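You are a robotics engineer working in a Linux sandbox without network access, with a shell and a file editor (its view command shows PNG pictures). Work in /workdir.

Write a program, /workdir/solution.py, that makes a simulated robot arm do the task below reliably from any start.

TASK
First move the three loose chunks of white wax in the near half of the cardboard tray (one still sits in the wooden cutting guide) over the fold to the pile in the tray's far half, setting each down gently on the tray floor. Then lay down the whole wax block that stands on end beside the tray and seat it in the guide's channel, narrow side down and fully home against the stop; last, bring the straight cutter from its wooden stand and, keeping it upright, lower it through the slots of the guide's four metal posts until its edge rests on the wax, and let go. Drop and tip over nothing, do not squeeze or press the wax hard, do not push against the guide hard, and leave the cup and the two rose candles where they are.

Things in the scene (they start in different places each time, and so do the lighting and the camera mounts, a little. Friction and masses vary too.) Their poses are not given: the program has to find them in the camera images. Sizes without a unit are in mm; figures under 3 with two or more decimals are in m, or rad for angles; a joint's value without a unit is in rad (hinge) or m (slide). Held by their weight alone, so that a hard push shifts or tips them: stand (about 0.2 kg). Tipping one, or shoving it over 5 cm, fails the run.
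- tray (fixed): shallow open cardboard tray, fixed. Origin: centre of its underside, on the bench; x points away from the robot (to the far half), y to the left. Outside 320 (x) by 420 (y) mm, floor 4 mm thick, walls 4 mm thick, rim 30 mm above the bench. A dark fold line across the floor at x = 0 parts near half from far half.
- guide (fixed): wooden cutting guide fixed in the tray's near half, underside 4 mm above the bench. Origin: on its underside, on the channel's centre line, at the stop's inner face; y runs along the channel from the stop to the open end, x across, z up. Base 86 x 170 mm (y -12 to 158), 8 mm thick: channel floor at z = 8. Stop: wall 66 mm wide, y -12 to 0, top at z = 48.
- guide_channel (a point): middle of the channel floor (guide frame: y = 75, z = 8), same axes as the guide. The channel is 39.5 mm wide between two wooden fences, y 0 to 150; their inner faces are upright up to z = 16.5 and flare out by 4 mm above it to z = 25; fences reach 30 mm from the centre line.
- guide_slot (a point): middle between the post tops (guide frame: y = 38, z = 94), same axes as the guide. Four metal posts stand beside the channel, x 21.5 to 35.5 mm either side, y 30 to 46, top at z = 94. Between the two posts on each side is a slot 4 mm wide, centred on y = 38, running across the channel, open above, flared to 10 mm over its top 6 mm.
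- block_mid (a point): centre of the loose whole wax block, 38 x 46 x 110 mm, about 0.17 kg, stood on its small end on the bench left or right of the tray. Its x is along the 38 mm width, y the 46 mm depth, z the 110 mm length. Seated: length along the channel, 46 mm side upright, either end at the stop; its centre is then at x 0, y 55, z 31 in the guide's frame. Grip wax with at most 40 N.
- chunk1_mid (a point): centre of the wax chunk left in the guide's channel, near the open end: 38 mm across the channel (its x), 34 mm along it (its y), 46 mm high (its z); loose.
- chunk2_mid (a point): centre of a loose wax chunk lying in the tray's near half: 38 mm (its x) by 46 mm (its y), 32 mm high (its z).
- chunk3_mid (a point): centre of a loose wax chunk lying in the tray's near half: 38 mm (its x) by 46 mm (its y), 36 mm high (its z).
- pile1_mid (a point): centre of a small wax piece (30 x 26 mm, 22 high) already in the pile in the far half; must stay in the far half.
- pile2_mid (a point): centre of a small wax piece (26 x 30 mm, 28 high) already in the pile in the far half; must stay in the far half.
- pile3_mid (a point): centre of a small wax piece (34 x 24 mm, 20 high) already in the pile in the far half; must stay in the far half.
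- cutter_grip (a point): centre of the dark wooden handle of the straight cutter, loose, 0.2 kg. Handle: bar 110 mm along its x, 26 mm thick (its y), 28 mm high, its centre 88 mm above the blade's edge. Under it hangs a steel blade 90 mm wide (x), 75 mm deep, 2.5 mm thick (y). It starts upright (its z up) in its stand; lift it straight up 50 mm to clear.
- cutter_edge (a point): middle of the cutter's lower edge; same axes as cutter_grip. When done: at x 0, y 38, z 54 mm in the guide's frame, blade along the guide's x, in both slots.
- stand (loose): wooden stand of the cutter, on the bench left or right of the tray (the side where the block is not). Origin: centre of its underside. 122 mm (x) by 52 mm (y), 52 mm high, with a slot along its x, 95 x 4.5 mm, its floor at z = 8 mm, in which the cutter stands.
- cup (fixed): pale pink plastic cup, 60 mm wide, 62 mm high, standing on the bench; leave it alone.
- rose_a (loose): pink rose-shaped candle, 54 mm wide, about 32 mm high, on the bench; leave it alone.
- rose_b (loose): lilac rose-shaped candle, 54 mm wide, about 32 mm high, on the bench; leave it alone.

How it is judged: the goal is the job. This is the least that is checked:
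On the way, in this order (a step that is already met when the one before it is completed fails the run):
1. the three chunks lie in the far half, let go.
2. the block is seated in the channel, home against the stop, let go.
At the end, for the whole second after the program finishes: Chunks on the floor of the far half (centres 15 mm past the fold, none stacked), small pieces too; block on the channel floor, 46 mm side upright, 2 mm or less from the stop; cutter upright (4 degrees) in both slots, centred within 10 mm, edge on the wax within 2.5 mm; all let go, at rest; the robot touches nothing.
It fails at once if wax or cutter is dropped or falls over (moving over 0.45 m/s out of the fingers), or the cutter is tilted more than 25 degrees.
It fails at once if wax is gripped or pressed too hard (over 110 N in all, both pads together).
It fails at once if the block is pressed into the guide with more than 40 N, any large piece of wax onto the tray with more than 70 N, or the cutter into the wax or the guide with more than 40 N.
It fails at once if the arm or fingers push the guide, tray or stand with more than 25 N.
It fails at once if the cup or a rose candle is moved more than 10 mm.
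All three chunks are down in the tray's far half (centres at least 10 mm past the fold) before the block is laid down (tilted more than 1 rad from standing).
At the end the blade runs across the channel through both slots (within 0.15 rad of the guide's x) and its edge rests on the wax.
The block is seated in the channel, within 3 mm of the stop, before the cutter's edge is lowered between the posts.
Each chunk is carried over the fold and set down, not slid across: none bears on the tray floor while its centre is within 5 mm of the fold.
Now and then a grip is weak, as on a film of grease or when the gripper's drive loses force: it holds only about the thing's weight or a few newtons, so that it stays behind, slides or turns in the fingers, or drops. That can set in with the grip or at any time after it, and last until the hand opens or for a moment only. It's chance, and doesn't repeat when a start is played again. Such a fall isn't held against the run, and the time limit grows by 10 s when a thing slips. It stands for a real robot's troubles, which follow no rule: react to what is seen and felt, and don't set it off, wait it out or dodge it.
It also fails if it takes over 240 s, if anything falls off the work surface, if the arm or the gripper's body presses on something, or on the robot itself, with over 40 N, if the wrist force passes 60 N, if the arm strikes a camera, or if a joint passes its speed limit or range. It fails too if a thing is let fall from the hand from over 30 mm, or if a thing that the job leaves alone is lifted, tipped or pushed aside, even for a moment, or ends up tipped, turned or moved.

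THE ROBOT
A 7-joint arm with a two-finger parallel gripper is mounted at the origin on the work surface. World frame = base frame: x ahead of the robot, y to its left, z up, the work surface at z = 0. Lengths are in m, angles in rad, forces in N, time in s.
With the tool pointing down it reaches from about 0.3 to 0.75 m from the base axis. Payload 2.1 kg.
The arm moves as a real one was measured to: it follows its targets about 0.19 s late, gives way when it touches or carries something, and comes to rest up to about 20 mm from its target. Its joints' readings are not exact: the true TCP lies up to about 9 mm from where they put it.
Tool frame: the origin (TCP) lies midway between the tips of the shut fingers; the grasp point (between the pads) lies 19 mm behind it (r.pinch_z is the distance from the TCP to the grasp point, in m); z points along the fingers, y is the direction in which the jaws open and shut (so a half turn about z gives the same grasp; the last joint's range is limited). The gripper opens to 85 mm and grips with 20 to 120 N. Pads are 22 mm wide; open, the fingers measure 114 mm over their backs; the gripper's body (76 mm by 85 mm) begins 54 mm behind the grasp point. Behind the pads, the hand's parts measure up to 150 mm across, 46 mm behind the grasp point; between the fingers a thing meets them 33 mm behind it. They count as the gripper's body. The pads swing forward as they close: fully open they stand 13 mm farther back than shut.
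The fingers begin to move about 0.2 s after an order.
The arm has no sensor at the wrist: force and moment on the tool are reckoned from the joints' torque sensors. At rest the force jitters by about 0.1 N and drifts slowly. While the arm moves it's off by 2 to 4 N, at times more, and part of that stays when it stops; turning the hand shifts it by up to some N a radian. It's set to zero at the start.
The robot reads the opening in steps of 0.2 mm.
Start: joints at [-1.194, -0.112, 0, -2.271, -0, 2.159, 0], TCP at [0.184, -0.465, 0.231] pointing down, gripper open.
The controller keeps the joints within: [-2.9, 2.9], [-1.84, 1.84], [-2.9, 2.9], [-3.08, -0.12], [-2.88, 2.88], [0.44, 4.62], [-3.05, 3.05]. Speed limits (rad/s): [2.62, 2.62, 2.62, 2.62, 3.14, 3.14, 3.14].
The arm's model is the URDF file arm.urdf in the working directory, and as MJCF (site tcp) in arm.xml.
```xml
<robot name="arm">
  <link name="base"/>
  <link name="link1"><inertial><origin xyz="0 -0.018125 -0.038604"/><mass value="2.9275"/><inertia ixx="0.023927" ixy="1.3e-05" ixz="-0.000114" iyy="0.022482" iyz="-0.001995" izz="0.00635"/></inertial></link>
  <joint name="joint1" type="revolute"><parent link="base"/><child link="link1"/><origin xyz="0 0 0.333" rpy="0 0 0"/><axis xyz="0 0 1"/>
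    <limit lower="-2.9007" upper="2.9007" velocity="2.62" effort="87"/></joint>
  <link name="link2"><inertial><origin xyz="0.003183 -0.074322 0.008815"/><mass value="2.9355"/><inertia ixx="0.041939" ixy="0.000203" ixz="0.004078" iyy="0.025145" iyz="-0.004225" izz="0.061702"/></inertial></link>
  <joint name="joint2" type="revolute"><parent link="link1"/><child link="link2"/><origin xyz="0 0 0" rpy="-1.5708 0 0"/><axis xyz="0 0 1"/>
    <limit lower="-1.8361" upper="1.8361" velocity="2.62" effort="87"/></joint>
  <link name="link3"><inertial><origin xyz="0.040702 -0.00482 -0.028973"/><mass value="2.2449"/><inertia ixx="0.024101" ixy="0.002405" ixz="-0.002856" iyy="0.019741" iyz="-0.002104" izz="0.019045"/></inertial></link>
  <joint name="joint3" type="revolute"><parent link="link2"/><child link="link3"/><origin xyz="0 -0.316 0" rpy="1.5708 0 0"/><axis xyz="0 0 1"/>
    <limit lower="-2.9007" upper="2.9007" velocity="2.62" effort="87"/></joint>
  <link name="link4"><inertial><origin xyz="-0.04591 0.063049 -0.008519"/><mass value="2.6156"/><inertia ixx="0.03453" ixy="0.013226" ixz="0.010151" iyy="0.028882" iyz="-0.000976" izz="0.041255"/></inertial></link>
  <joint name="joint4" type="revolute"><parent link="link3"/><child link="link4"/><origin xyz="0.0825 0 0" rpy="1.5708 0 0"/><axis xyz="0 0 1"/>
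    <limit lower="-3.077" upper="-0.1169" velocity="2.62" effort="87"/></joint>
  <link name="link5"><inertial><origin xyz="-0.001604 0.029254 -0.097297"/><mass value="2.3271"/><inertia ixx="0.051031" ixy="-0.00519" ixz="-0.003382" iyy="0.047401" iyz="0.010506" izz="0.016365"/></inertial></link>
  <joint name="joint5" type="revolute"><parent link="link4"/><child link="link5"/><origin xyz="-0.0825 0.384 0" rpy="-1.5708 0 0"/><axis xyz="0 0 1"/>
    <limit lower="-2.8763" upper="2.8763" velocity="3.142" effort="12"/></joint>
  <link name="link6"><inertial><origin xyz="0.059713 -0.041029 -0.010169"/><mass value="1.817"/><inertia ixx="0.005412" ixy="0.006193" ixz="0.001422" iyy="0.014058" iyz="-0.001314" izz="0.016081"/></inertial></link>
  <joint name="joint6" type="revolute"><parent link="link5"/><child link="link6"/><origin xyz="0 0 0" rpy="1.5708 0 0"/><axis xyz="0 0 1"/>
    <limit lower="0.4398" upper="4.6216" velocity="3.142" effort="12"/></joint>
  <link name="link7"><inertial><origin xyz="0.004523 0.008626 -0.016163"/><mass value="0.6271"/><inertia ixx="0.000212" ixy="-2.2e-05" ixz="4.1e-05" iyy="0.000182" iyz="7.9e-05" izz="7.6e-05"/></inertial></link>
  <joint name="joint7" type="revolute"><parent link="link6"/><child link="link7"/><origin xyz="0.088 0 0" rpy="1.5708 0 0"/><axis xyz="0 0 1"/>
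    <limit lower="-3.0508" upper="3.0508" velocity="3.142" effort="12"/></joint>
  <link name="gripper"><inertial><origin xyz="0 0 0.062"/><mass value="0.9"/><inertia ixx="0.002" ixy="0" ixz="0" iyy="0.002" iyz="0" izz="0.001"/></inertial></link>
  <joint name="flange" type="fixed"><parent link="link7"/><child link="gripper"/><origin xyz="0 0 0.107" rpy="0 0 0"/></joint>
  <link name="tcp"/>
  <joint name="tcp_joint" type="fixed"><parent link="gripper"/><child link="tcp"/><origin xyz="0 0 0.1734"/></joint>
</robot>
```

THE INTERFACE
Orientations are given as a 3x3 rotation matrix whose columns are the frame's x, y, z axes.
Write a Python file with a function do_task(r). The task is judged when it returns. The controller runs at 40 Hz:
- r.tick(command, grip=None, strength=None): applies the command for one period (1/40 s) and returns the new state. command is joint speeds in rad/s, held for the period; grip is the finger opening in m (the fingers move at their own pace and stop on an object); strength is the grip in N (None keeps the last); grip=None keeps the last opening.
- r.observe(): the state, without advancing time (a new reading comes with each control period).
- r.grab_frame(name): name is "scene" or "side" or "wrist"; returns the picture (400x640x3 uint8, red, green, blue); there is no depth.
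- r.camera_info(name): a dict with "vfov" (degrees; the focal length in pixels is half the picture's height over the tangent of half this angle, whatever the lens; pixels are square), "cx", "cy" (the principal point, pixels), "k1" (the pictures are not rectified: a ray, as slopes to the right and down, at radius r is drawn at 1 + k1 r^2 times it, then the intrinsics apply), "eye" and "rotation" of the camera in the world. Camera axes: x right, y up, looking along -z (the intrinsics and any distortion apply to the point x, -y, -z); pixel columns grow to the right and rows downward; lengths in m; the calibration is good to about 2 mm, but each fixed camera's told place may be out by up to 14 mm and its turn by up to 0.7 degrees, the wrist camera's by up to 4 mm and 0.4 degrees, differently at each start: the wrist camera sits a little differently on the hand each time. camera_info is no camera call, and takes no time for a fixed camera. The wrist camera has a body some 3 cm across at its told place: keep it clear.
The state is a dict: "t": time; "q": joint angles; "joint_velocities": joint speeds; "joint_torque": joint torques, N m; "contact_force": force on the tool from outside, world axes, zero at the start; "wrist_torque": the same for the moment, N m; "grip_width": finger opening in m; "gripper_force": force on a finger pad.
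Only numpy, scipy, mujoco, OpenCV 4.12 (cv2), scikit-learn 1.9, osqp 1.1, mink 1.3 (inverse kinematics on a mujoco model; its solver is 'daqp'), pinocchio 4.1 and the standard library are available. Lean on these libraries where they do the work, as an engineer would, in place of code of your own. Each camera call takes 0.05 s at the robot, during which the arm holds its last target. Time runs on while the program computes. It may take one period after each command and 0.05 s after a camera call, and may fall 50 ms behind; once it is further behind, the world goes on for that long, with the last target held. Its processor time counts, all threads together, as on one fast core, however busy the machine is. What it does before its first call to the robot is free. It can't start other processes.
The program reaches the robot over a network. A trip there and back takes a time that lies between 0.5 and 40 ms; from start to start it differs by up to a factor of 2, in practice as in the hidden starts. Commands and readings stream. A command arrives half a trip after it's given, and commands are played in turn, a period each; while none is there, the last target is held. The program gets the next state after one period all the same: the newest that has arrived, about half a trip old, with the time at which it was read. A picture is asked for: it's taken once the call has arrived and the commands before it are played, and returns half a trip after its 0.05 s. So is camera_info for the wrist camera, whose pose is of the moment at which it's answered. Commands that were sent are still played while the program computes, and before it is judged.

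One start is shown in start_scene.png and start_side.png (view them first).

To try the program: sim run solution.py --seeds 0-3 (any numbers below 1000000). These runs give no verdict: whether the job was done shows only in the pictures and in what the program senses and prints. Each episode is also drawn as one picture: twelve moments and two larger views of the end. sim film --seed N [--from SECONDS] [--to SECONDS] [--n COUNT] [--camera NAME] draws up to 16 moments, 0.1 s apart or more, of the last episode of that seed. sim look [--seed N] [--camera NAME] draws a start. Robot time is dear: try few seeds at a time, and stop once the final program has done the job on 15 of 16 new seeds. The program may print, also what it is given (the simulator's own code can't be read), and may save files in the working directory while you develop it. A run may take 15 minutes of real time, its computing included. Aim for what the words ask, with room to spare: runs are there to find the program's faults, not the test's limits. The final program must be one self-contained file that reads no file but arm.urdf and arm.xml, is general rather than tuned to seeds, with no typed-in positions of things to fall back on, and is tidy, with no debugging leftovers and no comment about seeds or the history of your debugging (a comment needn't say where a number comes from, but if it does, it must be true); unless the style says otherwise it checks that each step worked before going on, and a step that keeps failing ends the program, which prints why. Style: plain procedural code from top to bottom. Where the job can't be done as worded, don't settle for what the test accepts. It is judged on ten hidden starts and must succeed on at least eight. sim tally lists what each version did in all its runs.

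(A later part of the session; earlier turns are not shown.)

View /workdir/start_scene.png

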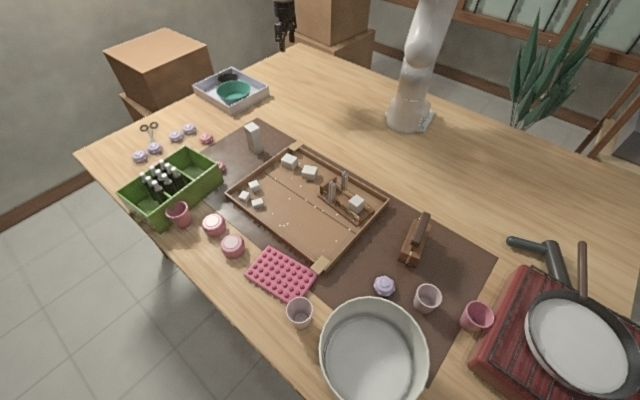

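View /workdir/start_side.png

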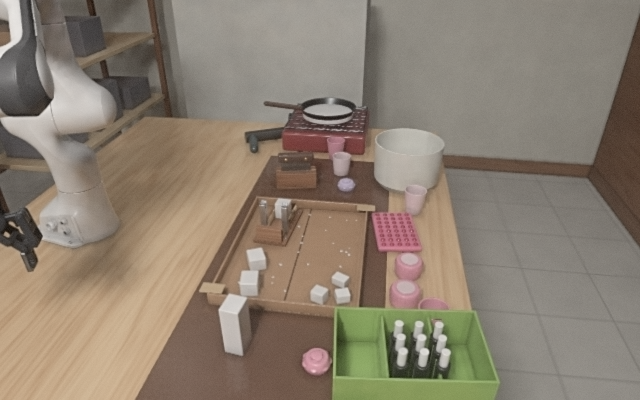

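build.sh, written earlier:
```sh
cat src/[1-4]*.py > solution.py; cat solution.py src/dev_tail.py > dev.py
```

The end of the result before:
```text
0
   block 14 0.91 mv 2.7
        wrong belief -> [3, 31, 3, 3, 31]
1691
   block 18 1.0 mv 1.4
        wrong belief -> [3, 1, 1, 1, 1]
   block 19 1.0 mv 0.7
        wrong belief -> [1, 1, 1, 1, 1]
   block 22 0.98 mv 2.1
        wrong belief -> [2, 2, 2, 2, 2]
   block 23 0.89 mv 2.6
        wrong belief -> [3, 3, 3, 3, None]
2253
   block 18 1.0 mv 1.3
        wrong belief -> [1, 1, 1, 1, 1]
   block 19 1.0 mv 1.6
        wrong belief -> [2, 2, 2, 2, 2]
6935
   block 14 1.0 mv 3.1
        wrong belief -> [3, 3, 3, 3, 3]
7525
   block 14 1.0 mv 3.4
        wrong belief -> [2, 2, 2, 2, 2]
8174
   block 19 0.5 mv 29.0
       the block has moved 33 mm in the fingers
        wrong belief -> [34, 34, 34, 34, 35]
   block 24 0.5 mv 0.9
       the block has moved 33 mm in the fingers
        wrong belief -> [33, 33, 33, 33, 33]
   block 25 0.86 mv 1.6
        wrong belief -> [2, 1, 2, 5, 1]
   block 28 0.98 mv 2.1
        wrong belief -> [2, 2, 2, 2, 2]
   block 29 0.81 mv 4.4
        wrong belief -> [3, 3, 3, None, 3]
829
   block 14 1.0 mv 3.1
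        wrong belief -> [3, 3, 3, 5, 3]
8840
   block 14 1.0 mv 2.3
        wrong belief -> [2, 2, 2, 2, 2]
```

```bash
cd /workdir; sh build.sh; sed -n '/looking around/,$p' solution.py
```

```bash
cd /workdir; sh build.sh; sim run dev.py --seeds 6-9
```

```text
# ---------------------------------------------------------------- looking around


def say(text):
    print(f"{rig.state['t']:6.1f} s  {text}")


def look():
    settle(0.003)
    wait(0.1, stiff=False)
    return make_view(rig.r.grab_frame("wrist"), np.array(rig.state["q"]), rig.state["grip_width"])


def travel(goal):
    """Take the empty hand over everything to the goal, or to the hover height above it."""
    if rig.hand[2] < HOVER - 0.005:
        move(at_height(rig.hand, HOVER), 0.2)
    swing(at_height(goal, max(goal[2], HOVER)), 0.4)


def look_at(point, distance, yaw=0.0, pitch=0.0):
    hand = np.array([0, 0, 0, yaw, pitch], float)
    travel(shifted(hand, point - apply(tool_pose(hand) @ rig.mount, [0, 0, -distance])))
    return look()


def look_at_tray(x, y, distance, yaw=0.0, pitch=0.0):
    return look_at(apply(world.tray, [x, y, 0]), distance, yaw, pitch)


def sure(name, found):
    pose, quality = found
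    if quality < GOOD_FIT:
        raise RuntimeError(f"can't find the {name} (best fit {quality:.2f})")
    return pose


def make_item(name, size, pose, views=()):
    """A piece of wax, with the views that show it where it now lies."""
    return SimpleNamespace(name=name, size=size, model=wax_model(size), pose=pose, views=list(views))


def obstacles(but=None):
    items = [(item.pose, item.model) for item in (*world.chunks, world.block, world.cutter) if item is not but]
    return [(np.eye(4), BENCH), (world.tray, TRAY_WALLS), (world.guide, GUIDE), (world.stand, STAND),
            *world.pile, *items]


def away_from(places, things, distance):
    """The places on the ground over which the centre of a piece of wax would be clear of the things."""
    return places[distances(places + [0, 0, 0.017], things) > distance]


def channel_places():
    return apply(world.guide, grid((-0.003, 0.003), (0.015, 0.15), 0.003)) + [0, 0, CHANNEL_FLOOR - FLOOR]


def survey():
    """Look over the tray and the bench beside it, calibrate the camera and find everything."""
    overview = look_at(np.array([0.57, 0, 0]), 0.55)
    world.tray = sure("tray", find_tray(overview))
    bench = {-1: look_at_tray(-0.07, -0.32, 0.42)}
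    right = look_at_tray(-0.04, -0.10, 0.32, yaw=-0.8, pitch=-0.15)
    far = look_at_tray(0.08, -0.04, 0.38)
    left = look_at_tray(-0.05, 0.09, 0.33)
    bench[1] = look_at_tray(-0.07, 0.32, 0.42)
    along = look_at_tray(-0.05, 0.04, 0.36, yaw=1.5, pitch=-0.6)
    views = [overview, right, far, left, along]
    pairs, misfit = calibrate(views)
    say(f"camera calibrated on {pairs} pairs of marks, to {misfit:.2f} mm")

    world.tray = sure("tray", best_fit(views, [world.tray], TRAY_WALLS, spacing=0.012))
    world.guide = sure("guide", find_guide(views))
    guide = [(world.guide, GUIDE)]
    pose = sure("chunk in the guide", find_wax([overview, left, right], GUIDE_CHUNK_SIZE, channel_places(), guide))
    world.chunks = [make_item("guide chunk", GUIDE_CHUNK_SIZE, pose)]
    world.guide = sure("guide", best_fit(views[1:], [world.guide], GUIDE, [(pose, world.chunks[0].model)]))

    places = apply(world.tray, grid((-0.14, 0), (-0.19, 0.19), 0.003)) + [0, 0, FLOOR]
    for name in ("first loose chunk", "second loose chunk"):
        places = away_from(places, [(chunk.pose, chunk.model) for chunk in world.chunks], 0.012)
        pose = sure(name, find_wax([overview, right, left], LOOSE_CHUNK_SIZES[0], places, guide))
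        fits = {size: fit(views, level_pose(*pose[:2, 3], FLOOR + size[2] / 2, heading(pose[:3, 0])), wax_model(size),
                          level_axes(pose), guide) for size in LOOSE_CHUNK_SIZES}
        size = max(fits, key=lambda s: fits[s][1])
        world.chunks.append(make_item(name, size, fits[size][0]))
    world.pile = find_pile([overview, right, far])

    blocks = {side: find_wax([bench[side]], BLOCK_SIZE, bench_places(side, 0.003), ()) for side in SIDES}
    side = max(SIDES, key=lambda s: blocks[s][1])
    world.block = make_item("block", BLOCK_SIZE, sure("block", blocks[side]), [bench[side]])
    world.block_home = world.block.pose[:3, 3].copy()
    world.stand = sure("cutter's stand", find_stand([bench[-side], overview], -side))
    world.cutter = SimpleNamespace(name="cutter", model=CUTTER, pose=world.stand @ make_pose((0, 0, HANDLE_IN_STAND)))


def confirm(item):
    """Look from where the hand is; if the wax lies about where it is believed to, refine its pose."""
    view, others, free = look(), obstacles(item)[1:], level_axes(item.pose)
    pose, quality = fit([view], item.pose, item.model, free, others, (8, 4, 2))
    if quality < GOOD_FIT:
        return False
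    unmoved = np.linalg.norm(pose[:3, 3] - item.pose[:3, 3]) < 0.004
    item.views = [*item.views, view] if unmoved else [view]
    item.pose = fit(item.views, pose, item.model, free, others, (4, 2))[0]
    return True


def find_again(item):
    """Search around the hand for a piece of wax that is not where it should be, however it lies."""
    say(f"searching for the {item.name}")
    rig.opening = OPEN
    near, others = np.r_[rig.hand[:2], 0], obstacles(item)[1:]
    views = [look_at(near + [0, shift, 0], 0.42, yaw) for shift, yaw in ((0.05, 0.8), (0, 0), (-0.05, -0.8))]
    places = near + grid((-0.18, 0.18), (-0.24, 0.24), 0.003)
    places[:, 2] = FLOOR * np.all(np.abs(unapply(world.tray, places)[:, :2]) < [0.16, 0.21], axis=1)
    places = away_from(np.vstack([places, channel_places()]), others, 0.006)
    found = find_wax(views, item.size, places, others, LYINGS)
    if found[1] < 0.75:
        found = max(found, find_tilted_wax(views, item.size, near, others), key=lambda entry: entry[1])
    item.pose, item.views = sure(item.name, found), views


# ---------------------------------------------------------------- picking and placing


def above(hand):
    return at_height(hand, max(HOVER, hand[2] + 0.07))


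def reachable(hand):
    """Can the arm come straight down to the hand from above?"""
    q = posture(above(hand))
    return q is not None and line_path(above(hand), hand, q) is not None


def choose_grasp(item, grasps):
    """Of grasps (tool pose, width, merit), the best that has room for the fingers and can be reached."""
    things, rated = obstacles(item), []
    for tool, width, merit in grasps:
        hand = hand_of(tool)
        room = hand_gap(tool_pose(hand), width + 0.02, things)
        if room > 0.001 and abs(tool[2, 1]) < 0.5 and tool[2, 2] < -0.4:
            rated.append((min(room, 0.006) + merit - 0.03 * abs(tool[2, 1]), tool, width))
    for _, tool, width in sorted(rated, key=lambda entry: -entry[0]):
        if reachable(hand_of(tool)):
            return tool, width
    raise RuntimeError(f"no room to grasp the {item.name}")


def take(hand, width, strength):
    """Come down around a thing and grip it; True if it is held."""
    move(at_height(hand, rig.hand[2]), 0.1)
    if move(hand, 0.1, guard=7) != "arrived":
        say("the fingers met something on the way down")
        return False
    settle()
    if not grip(width, strength):
        say(f"poor grip: {1000 * rig.state['grip_width']:.0f} mm, {rig.state['gripper_force']:.0f} N")
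    return rig.held_width is not None


def take_wax(item, grasps):
    """Pick a grasp, check the wax from above it and grip; returns its pose in the tool frame, or None."""
    tool, width = choose_grasp(item, grasps)
    held = np.linalg.inv(tool) @ item.pose
    rig.opening = width + 0.02
    travel(above(hand_of(tool)))
    if not confirm(item):
        return None
    item.views = []
    hand = hand_of(item.pose @ np.linalg.inv(held))
    hand[3] = rig.hand[3] + wrap(hand[3] - rig.hand[3])
    return held if take(hand, width, WAX_GRIP) else None


def lift_off(height, has_moved=lambda: False):
    """Lift the load a little; if the grip then feels weak or the load has moved in it, put it back."""
    start = rig.hand
    if move(shifted(start, [0, 0, height]), 0.06) == "lost":
        return False
    if not (has_moved() or weak_grip()):
        return True
    say("the grip does not hold: putting it back")
    move(start, 0.03, guard=7, give=0.005)
    return False


def carry(goal, load, things, room=0.02, lowest=0.0):
    """Lift the load just clear of everything on the way and bring it over the goal; True if it is still held."""
    for z in np.arange(max(rig.hand[2] + 0.025, goal[2] + 0.025, lowest), 0.3, 0.01):
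        start, end = inverse(at_height(rig.hand, z), rig.plan[-1]), posture(at_height(goal, z))
        if start is None or end is None:
            continue
        if all(hand_gap(forward(q), rig.held_width, things, load) > room for q in swing_path(start, end)[::-1]):
            return move(at_height(rig.hand, z), 0.12) == "arrived" and swing(at_height(goal, z), 0.25) == "arrived"
    raise RuntimeError(f"no clear way to {np.round(goal[:3], 3)}")


def set_down(goal, speed=0.06):
    """Lower the load towards the goal until it is felt to bear on something."""
    settle(0.001)
    outcome = move(at_height(goal, min(goal[2] + 0.006, rig.hand[2])), speed, guard=6)
    if outcome == "arrived":
        outcome = move(shifted(goal, [0, 0, -0.009]), 0.015, guard=7, give=0.005)
    return outcome


def let_go():
    """Open the fingers a little and rise clear."""
    release(0.016)
    move(at_height(rig.hand, max(HOVER, rig.hand[2] + 0.01)), 0.15)


def height_over(pose, model, level):
    return apply(pose, surface_points(model))[:, 2].min() - level


# ---------------------------------------------------------------- the chunks


def chunk_grasps(chunk):
    grasps = []
    axes = chunk.pose[:3, :3]
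    up = np.abs(axes[2]).argmax()
    fingers = -axes[:, up] * np.sign(axes[2, up])
    for jaw, side, depth in product({0, 1, 2} - {up}, SIDES, (0.024, 0.019)):
        tool = make_pose(chunk.pose[:3, 3] + fingers * (depth + pad_setback(chunk.size[jaw]) - chunk.size[up] / 2))
        tool[:3, :3] = np.c_[np.cross(side * axes[:, jaw], fingers), side * axes[:, jaw], fingers]
        grasps.append((tool, chunk.size[jaw], 0.4 * depth - 0.0006 * abs(hand_of(tool)[3])))
    return grasps


def spot_by_pile(chunk, held):
    """The hand that sets the held chunk on free floor of the far half, as near the pile as there is room."""
    things = obstacles(chunk)
    pile = np.mean([pose[:3, 3] for pose, _ in world.pile] or [apply(world.tray, [0.08, 0, 0])], axis=0)
    places = away_from(apply(world.tray, grid((0.05, 0.11), (-0.16, 0.16), 0.01)), things[1:], 0.028)
    yaws = sorted(heading(world.tray[:3, 0]) + np.array([-1, 0, 1]) * np.pi / 2, key=lambda a: abs(a - rig.hand[3]))
    for place, yaw in product(places[np.argsort(np.linalg.norm(places - pile, axis=1))], yaws[:2]):
        hand = np.r_[place, yaw, 0]
        hand[2] -= height_over(tool_pose(hand) @ held, chunk.model, FLOOR)
        if hand_gap(tool_pose(hand), rig.held_width + 0.016, things[1:], (held, chunk.model)) > 0.012:
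            return hand
    raise RuntimeError(f"no free floor for the {chunk.name} in the far half")


def in_far_half(chunk):
    x, y, _ = unapply(world.tray, chunk.pose[:3, 3])
    return 0.028 < x < 0.15 and abs(y) < 0.2 and abs(height_over(chunk.pose, chunk.model, FLOOR)) < 0.003


def move_chunk(chunk):
    for _ in range(TRIES):
        held = take_wax(chunk, chunk_grasps(chunk))
        if held is not None:
            spot = spot_by_pile(chunk, held)
            if carry(spot, (held, chunk.model), obstacles(chunk)) and set_down(spot) != "lost":
                chunk.pose = tool_pose(at_height(rig.hand, spot[2])) @ held
            else:
                say(f"the {chunk.name} slipped out")
        let_go()
        if not confirm(chunk):
            find_again(chunk)
        if in_far_half(chunk):
            say(f"the {chunk.name} lies in the far half")
            return
    raise RuntimeError(f"the {chunk.name} is not in the far half after {TRIES} tries")


# ---------------------------------------------------------------- the block

HALF_TURNS = [make_pose(rotvec=turn) for turn in np.pi * np.vstack([np.zeros(3), np.eye(3)])]
SEATED = make_pose((0, BLOCK_SIZE[2] / 2, 0.008 + BLOCK_SIZE[1] / 2), np.array([0, 1, 1]) * np.pi / 2 ** 0.5)


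def block_grasps(block):
    """Grasps at 45 degrees over a corner, so that a quarter turn of the block leaves the hand above it."""
    flat = abs(block.pose[2, 0]) > max(abs(block.pose[2, 1]), 0.3)
    width, depth = BLOCK_SIZE[1::-1] if flat else BLOCK_SIZE[:2]
    fingers = -np.array([0, 1, 1]) / 2 ** 0.5
    tool = make_pose(np.array([0, depth / 2 - 0.005, BLOCK_SIZE[2] / 2 - 0.030]) + PINCH * fingers)
    tool[:3, :3] = np.c_[np.cross([-1, 0, 0], fingers), [-1, 0, 0], fingers]
    tools = [block.pose @ turn @ level_pose(0, 0, 0, flat * np.pi / 2) @ tool for turn in HALF_TURNS]
    return [(tool, width, -0.001 * abs(hand_of(tool)[3] - heading(world.guide[:3, 1]))) for tool in tools]


def block_in_hand(held):
    """Look at the block between the fingers: its new pose in the tool frame if it is seen to have moved, else None."""
    view = look()
    tool = forward(joints())
    believed = tool @ held
    free = np.kron(np.eye(2), held[:3, :3])[[0, 2, 4]]
    pose, quality = fit([view], believed, BLOCK, free, reaches=(6, 3, 2))
    if quality < 0.8:
        pads = np.array([0, 0, -PINCH])
        slides = apply(tool, pads + grid((-0.015, 0.015), (-0.009, 0.021), 0.002)[:, [0, 2, 1]])
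        pivots = [make_pose(-tool[:3, 3]) @ tool @ make_pose(rotvec=(0, angle, 0)) @ make_pose(-pads) @ held
                  for angle in np.radians(np.arange(-30, 61, 3))]
        fits = [fit([view], start, BLOCK, free, reaches=(3, 2))
                for start in search([view], BLOCK, pivots, slides, 0.006, 10, tile=1.0)]
        other = max(fits, key=lambda entry: entry[1])
        if other[1] > quality + 0.15:
            pose, quality = other
    moved = np.linalg.norm(apply(pose - believed, surface_points(BLOCK)), axis=1).max()
    if quality < GOOD_FIT or moved < 0.006:
        return None
    say(f"the block has moved {1000 * moved:.0f} mm in the fingers")
    return np.linalg.inv(tool) @ pose


def stand_block_up(held):
    """Stand the held block on end where it was first found, for a fresh grasp."""
    say("standing the block up for a fresh grasp")
    for _ in range(2):
        upward = held[:3, 2] * np.sign(-held[:3, 2] @ (held[:3, 3] + [0, 0, PINCH]))
        hand = np.array([0, 0, 0, rig.hand[3], np.arctan2(upward[0], -upward[2])])
        hand = shifted(hand, world.block_home - (tool_pose(hand) @ held)[:3, 3])
        if not carry(hand, (held, BLOCK), obstacles(world.block)):
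            return
        moved = block_in_hand(held)
        if moved is None:
            break
        held = moved
    if set_down(hand, 0.05) != "lost":
        world.block.pose = tool_pose(at_height(rig.hand, hand[2])) @ held


def seating_hand(held):
    """The hand that holds the block seated, leaning over the channel's open end; None if the grasp won't do."""
    for turn in HALF_TURNS:
        tool = world.guide @ SEATED @ turn @ np.linalg.inv(held)
        hand = hand_of(tool)
        suits = abs(held[1, 0]) > 0.9 and abs(wrap(hand[3] - heading(world.guide[:3, 1]))) < 0.2 and -0.88 < hand[4] < 0
        if suits and hand_gap(tool, rig.held_width, obstacles(world.block)) > 0.001:
            return hand
    return None


def lay_in_channel(held):
    """Lower the held block between the posts and slide it home; stands it up again if the grasp won't do."""
    short = 0.008 * world.guide[:3, 1]
    hand = seating_hand(held)
    if hand is not None and not carry(shifted(hand, short), (held, BLOCK), obstacles(world.block), lowest=0.17):
        return
    for _ in range(3 if hand is not None else 0):
        moved = block_in_hand(held)
        if moved is not None:
            held, hand = moved, seating_hand(moved)
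            if hand is None:
                break
        over_posts = at_height(shifted(hand, short), hand[2] + POST_TOP - CHANNEL_FLOOR + 0.012)
        outcome = move(over_posts, 0.08, guard=6)
        if outcome == "arrived":
            outcome = set_down(shifted(hand, short), 0.05)
        if outcome == "lost" or lost_grip():
            return
        if rig.hand[2] < hand[2] + 0.007:
            move(at_height(shifted(hand, -2 * short), rig.hand[2]), 0.018, guard=12, give=0.009)
            world.block.pose = world.guide @ SEATED
            return
        say(f"the block stopped {1000 * (rig.hand[2] - hand[2]):.0f} mm above the channel floor")
        if move(at_height(rig.hand, over_posts[2] + 0.04), 0.08) == "lost":
            return
    stand_block_up(held)


def block_gap():
    """How far the block lies from the stop; None if it does not lie in the channel, narrow side down."""
    pose = np.linalg.inv(world.guide) @ world.block.pose
    if abs(pose[0, 3]) < 0.002 and abs(pose[2, 3] - SEATED[2, 3]) < 0.002 and np.abs(pose[[0, 1], [0, 2]]).min() > 0.998:
        return pose[1, 3] - SEATED[1, 3]
    return None


def seat_block():
    block = world.block
    for _ in range(TRIES):
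        held = take_wax(block, block_grasps(block))
        if held is not None and lift_off(0.009, lambda: block_in_hand(held) is not None):
            lay_in_channel(held)
        let_go()
        if not confirm(block):
            find_again(block)
        if block_gap() is not None and block_gap() < 0.0015:
            say(f"the block is seated, {1000 * block_gap():.1f} mm from the stop")
            return
        say("the block is not seated")
    raise RuntimeError(f"the block is not seated after {TRIES} tries")


# ---------------------------------------------------------------- the cutter

IN_SLOTS = 0.031         # an edge this high over the wax is past the slots' flared mouths


def cutter_hand(pose):
    """The hand that holds the handle's middle, with the wrist turned least."""
    yaw = wrap(2 * heading(pose[:3, 0])) / 2
    return np.r_[pose[:3, 3] - [0, 0, PINCH], yaw, 0]


def look_at_cutter():
    """Refine the cutter's pose from above; True if it is about where it is believed to be."""
    cutter = world.cutter
    hand = cutter_hand(cutter.pose)
    views = [look_at(cutter.pose[:3, 3], 0.25, hand[3], pitch) for pitch in (-0.45, 0)]
    pose, quality = fit(views, cutter.pose, HANDLE, level_axes(cutter.pose), reaches=(8, 4, 2))
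    if quality > GOOD_FIT + 0.1:
        cutter.pose = pose
    return quality > GOOD_FIT + 0.1


def lower_into_slots(held, goal):
    """Bring the held cutter over the slots and lower it onto the wax; False if it is lost on the way."""
    hand = cutter_hand(goal)
    if not carry(hand, (held, CUTTER), obstacles(world.cutter), room=0.028):
        return False
    over_posts = rig.hand[2]
    for aside in (0, 0.002, -0.002, 0):
        aim = shifted(hand, aside * world.guide[:3, 1])
        settle(0.001)
        outcome = move(shifted(aim, [0, 0, IN_SLOTS]), 0.04, guard=5)
        if outcome == "arrived":
            outcome = move(shifted(aim, [0, 0, -0.010]), 0.022, guard=8, give=0.008)
        if outcome == "touched" and 0.003 < rig.hand[2] - aim[2] < IN_SLOTS:
            # Either it rubs in the slots or it has slid down the fingers: a firmer push gets it to the wax.
            outcome = move(shifted(aim, [0, 0, -0.010]), 0.022, guard=12, give=0.015)
        if outcome == "lost":
            return False
        early = rig.hand[2] - aim[2]
        if early < IN_SLOTS:
            return True
        say(f"the cutter stopped {1000 * early:.0f} mm above the wax")
        move(at_height(rig.hand, max(over_posts, rig.hand[2] + 0.015)), 0.05)
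    raise RuntimeError("the cutter does not go into the slots")


def set_cutter():
    cutter = world.cutter
    goal = world.guide @ make_pose((0, SLOT_Y, 0.008 + BLOCK_SIZE[1] + HANDLE_OVER_EDGE))
    rig.opening = OPEN
    if not look_at_cutter():
        raise RuntimeError("can't see the cutter in its stand")
    for _ in range(TRIES):
        hand = cutter_hand(cutter.pose)
        rig.opening = HANDLE_WIDTH + 0.026
        move(at_height(hand, cutter.pose[2, 3] + 0.04), 0.2)
        held = np.linalg.inv(tool_pose(hand)) @ cutter.pose
        if take(hand, HANDLE_WIDTH, CUTTER_GRIP) and lift_off(0.02):
            if lower_into_slots(held, goal):
                cutter.pose = goal
            else:
                say("the cutter slipped out")
        release(0.026)
        move(at_height(rig.hand, max(rig.hand[2], goal[2, 3]) + 0.05), 0.12)
        rig.opening = OPEN
        if not look_at_cutter():
            cutter.pose = goal
            if not look_at_cutter():
                raise RuntimeError("the cutter stands neither in its stand nor in the guide")
        miss = np.abs(unapply(goal, cutter.pose[:3, 3]))
        if np.all(miss < [0.007, 0.006, 0.002]):
            say(f"the cutter rests on the wax, {1000 * miss[0]:.1f} mm off centre")
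            return
    raise RuntimeError(f"the cutter is not in the guide after {TRIES} tries")


def do_task(r):
    connect(r)
    try:
        survey()
        for chunk in world.chunks:
            move_chunk(chunk)
        seat_block()
        set_cutter()
        say("done")
    except RuntimeError as trouble:
        say(f"giving up: {trouble}")
    wait(0.3, stiff=False)
```

```text
seed 6: ran (117.77 s, 2.76 s of it while the program computed)
  peaks (forces smoothed over 0.04 s; joint_speed as a share of its limit): {'wrist_N': 5.85, 'joint_speed': 0.52}
  printed:
      14.3 s  camera calibrated on 91 pairs of marks, to 0.07 mm
              28.6 touched miss [ 0.3 -0.2  9.2] Fpk [ 4.9  0.6 15.2]
      30.8 s  the guide chunk lies in the far half
              42.7 touched miss [ 0.9 -0.3  9.6] Fpk [3.  1.2 7.2]
      45.0 s  the first loose chunk lies in the far half
              58.0 touched miss [1.  0.3 9.6] Fpk [1.1 0.6 3.4]
      60.4 s  the second loose chunk lies in the far half
      70.9 s  the block has moved 10 mm in the fingers
              75.2 touched miss [0.3 0.1 7.8] Fpk [1.5 1.6 4.9]
              76.7 touched miss [ 1.2 15.4  1.1] Fpk [1.6 6.4 5.4]
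      78.8 s  the block is not seated
      86.8 s  the block has moved 8 mm in the fingers
              91.3 touched miss [0.2 0.8 6.3] Fpk [1.2 1.3 6.3]
              93.0 touched miss [ 1.1 11.9 -0.3] Fpk [1.4 6.8 4.8]
      95.1 s  the block is seated, 0.7 mm from the stop
              111.0 touched miss [ 2.   0.4 10.3] Fpk [ 2.3  1.6 14.2]
     116.1 s  the cutter rests on the wax, 2.0 mm off centre
     116.1 s  done
    log 9928
seed 7: ran (101.12 s, 2.83 s of it while the program computed)
  peaks (forces smoothed over 0.04 s; joint_speed as a share of its limit): {'wrist_N': 5.78, 'joint_speed': 0.5}
  printed:
      14.1 s  camera calibrated on 91 pairs of marks, to 0.07 mm
              30.6 touched miss [ 0.2 -0.5  9.1] Fpk [2.4 1.1 7.1]
      32.8 s  the guide chunk lies in the far half
              44.0 touched miss [ 0.8 -0.1  9.5] Fpk [ 6.6  0.8 14.6]
      46.3 s  the first loose chunk lies in the far half
              56.7 touched miss [ 0.6 -0.2  9.4] Fpk [2.8 1.  3.9]
      59.0 s  the second loose chunk lies in the far half
              74.4 touched miss [ 0.6  0.2 10.1] Fpk [2.7 1.2 5.6]
              75.8 touched miss [-0.8 16.   0.8] Fpk [3.  4.8 4.5]
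      77.9 s  the block is seated, 0.7 mm from the stop
              94.3 touched miss [ 1.8 -0.  10.3] Fpk [ 3.2  1.9 13.5]
      99.5 s  the cutter rests on the wax, 1.9 mm off centre
      99.5 s  done
    log 7241
seed 8: ran (115.52 s, 2.94 s of it while the program computed)
  peaks (forces smoothed over 0.04 s; joint_speed as a share of its limit): {'wrist_N': 5.99, 'joint_speed': 0.5}
  printed:
      14.1 s  camera calibrated on 96 pairs of marks, to 0.09 mm
      21.4 s  poor grip: 38 mm, 3 N
              35.3 touched miss [ 0.4 -0.1  9.2] Fpk [2.2 1.6 9.5]
      37.6 s  the guide chunk lies in the far half
              48.3 touched miss [0.9 0.2 9.6] Fpk [1.5 0.7 4.6]
      50.6 s  the first loose chunk lies in the far half
              62.5 touched miss [ 0.6 -0.1  9.6] Fpk [3.4 1.3 7.8]
      64.8 s  the second loose chunk lies in the far half
      73.1 s  the block has moved 9 mm in the fingers
      73.1 s  the grip does not hold: putting it back
              73.9 touched miss [ 0.3 -0.4  6.1] Fpk [1.4 1.5 9.3]
      75.8 s  the block is not seated
              90.0 touched miss [0.6 0.4 9.1] Fpk [2.6 1.6 5.6]
              91.4 touched miss [ 0.7 16.3  0.8] Fpk [1.5 5.7 4.2]
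      93.5 s  the block is seated, 0.6 mm from the stop
              108.7 touched miss [ 2.   0.6 10.4] Fpk [ 3.4  1.7 13.7]
     113.9 s  the cutter rests on the wax, 1.9 mm off centre
     113.9 s  done
    WEAK [21.3667 72.5583] [21.4167 72.7083] 12.330639660358429
    log 6128
seed 9: ran (99.64 s, 2.95 s of it while the program computed)
  peaks (forces smoothed over 0.04 s; joint_speed as a share of its limit): {'wrist_N': 6.09, 'joint_speed': 0.51}
  printed:
      14.3 s  camera calibrated on 89 pairs of marks, to 0.10 mm
              29.2 touched miss [ 0.4 -0.5  9.4] Fpk [1.  0.9 4.1]
      31.5 s  the guide chunk lies in the far half
              42.0 touched miss [ 1.2 -0.1  9.8] Fpk [ 3.4  1.  10. ]
      44.3 s  the first loose chunk lies in the far half
              56.9 touched miss [ 0.6 -0.5  9.6] Fpk [2.4 1.3 7.8]
      59.2 s  the second loose chunk lies in the far half
              74.2 touched miss [0.5 0.4 9.8] Fpk [3.4 2.4 5.8]
              75.6 touched miss [-2.2 16.   0.5] Fpk [2.  5.5 4.4]
      77.7 s  the block is seated, 0.5 mm from the stop
              92.8 touched miss [ 2.4  0.4 10.3] Fpk [ 3.2  1.8 13.1]
      98.0 s  the cutter rests on the wax, 2.2 mm off centre
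      98.0 s  done
    log 204
seed 6 drawn, picture: /workdir/pics/film_17_6.png
seed 7 drawn, picture: /workdir/pics/film_17_7.png
seed 8 drawn, picture: /workdir/pics/film_17_8.png
seed 9 drawn, picture: /workdir/pics/film_17_9.png
4 run
```

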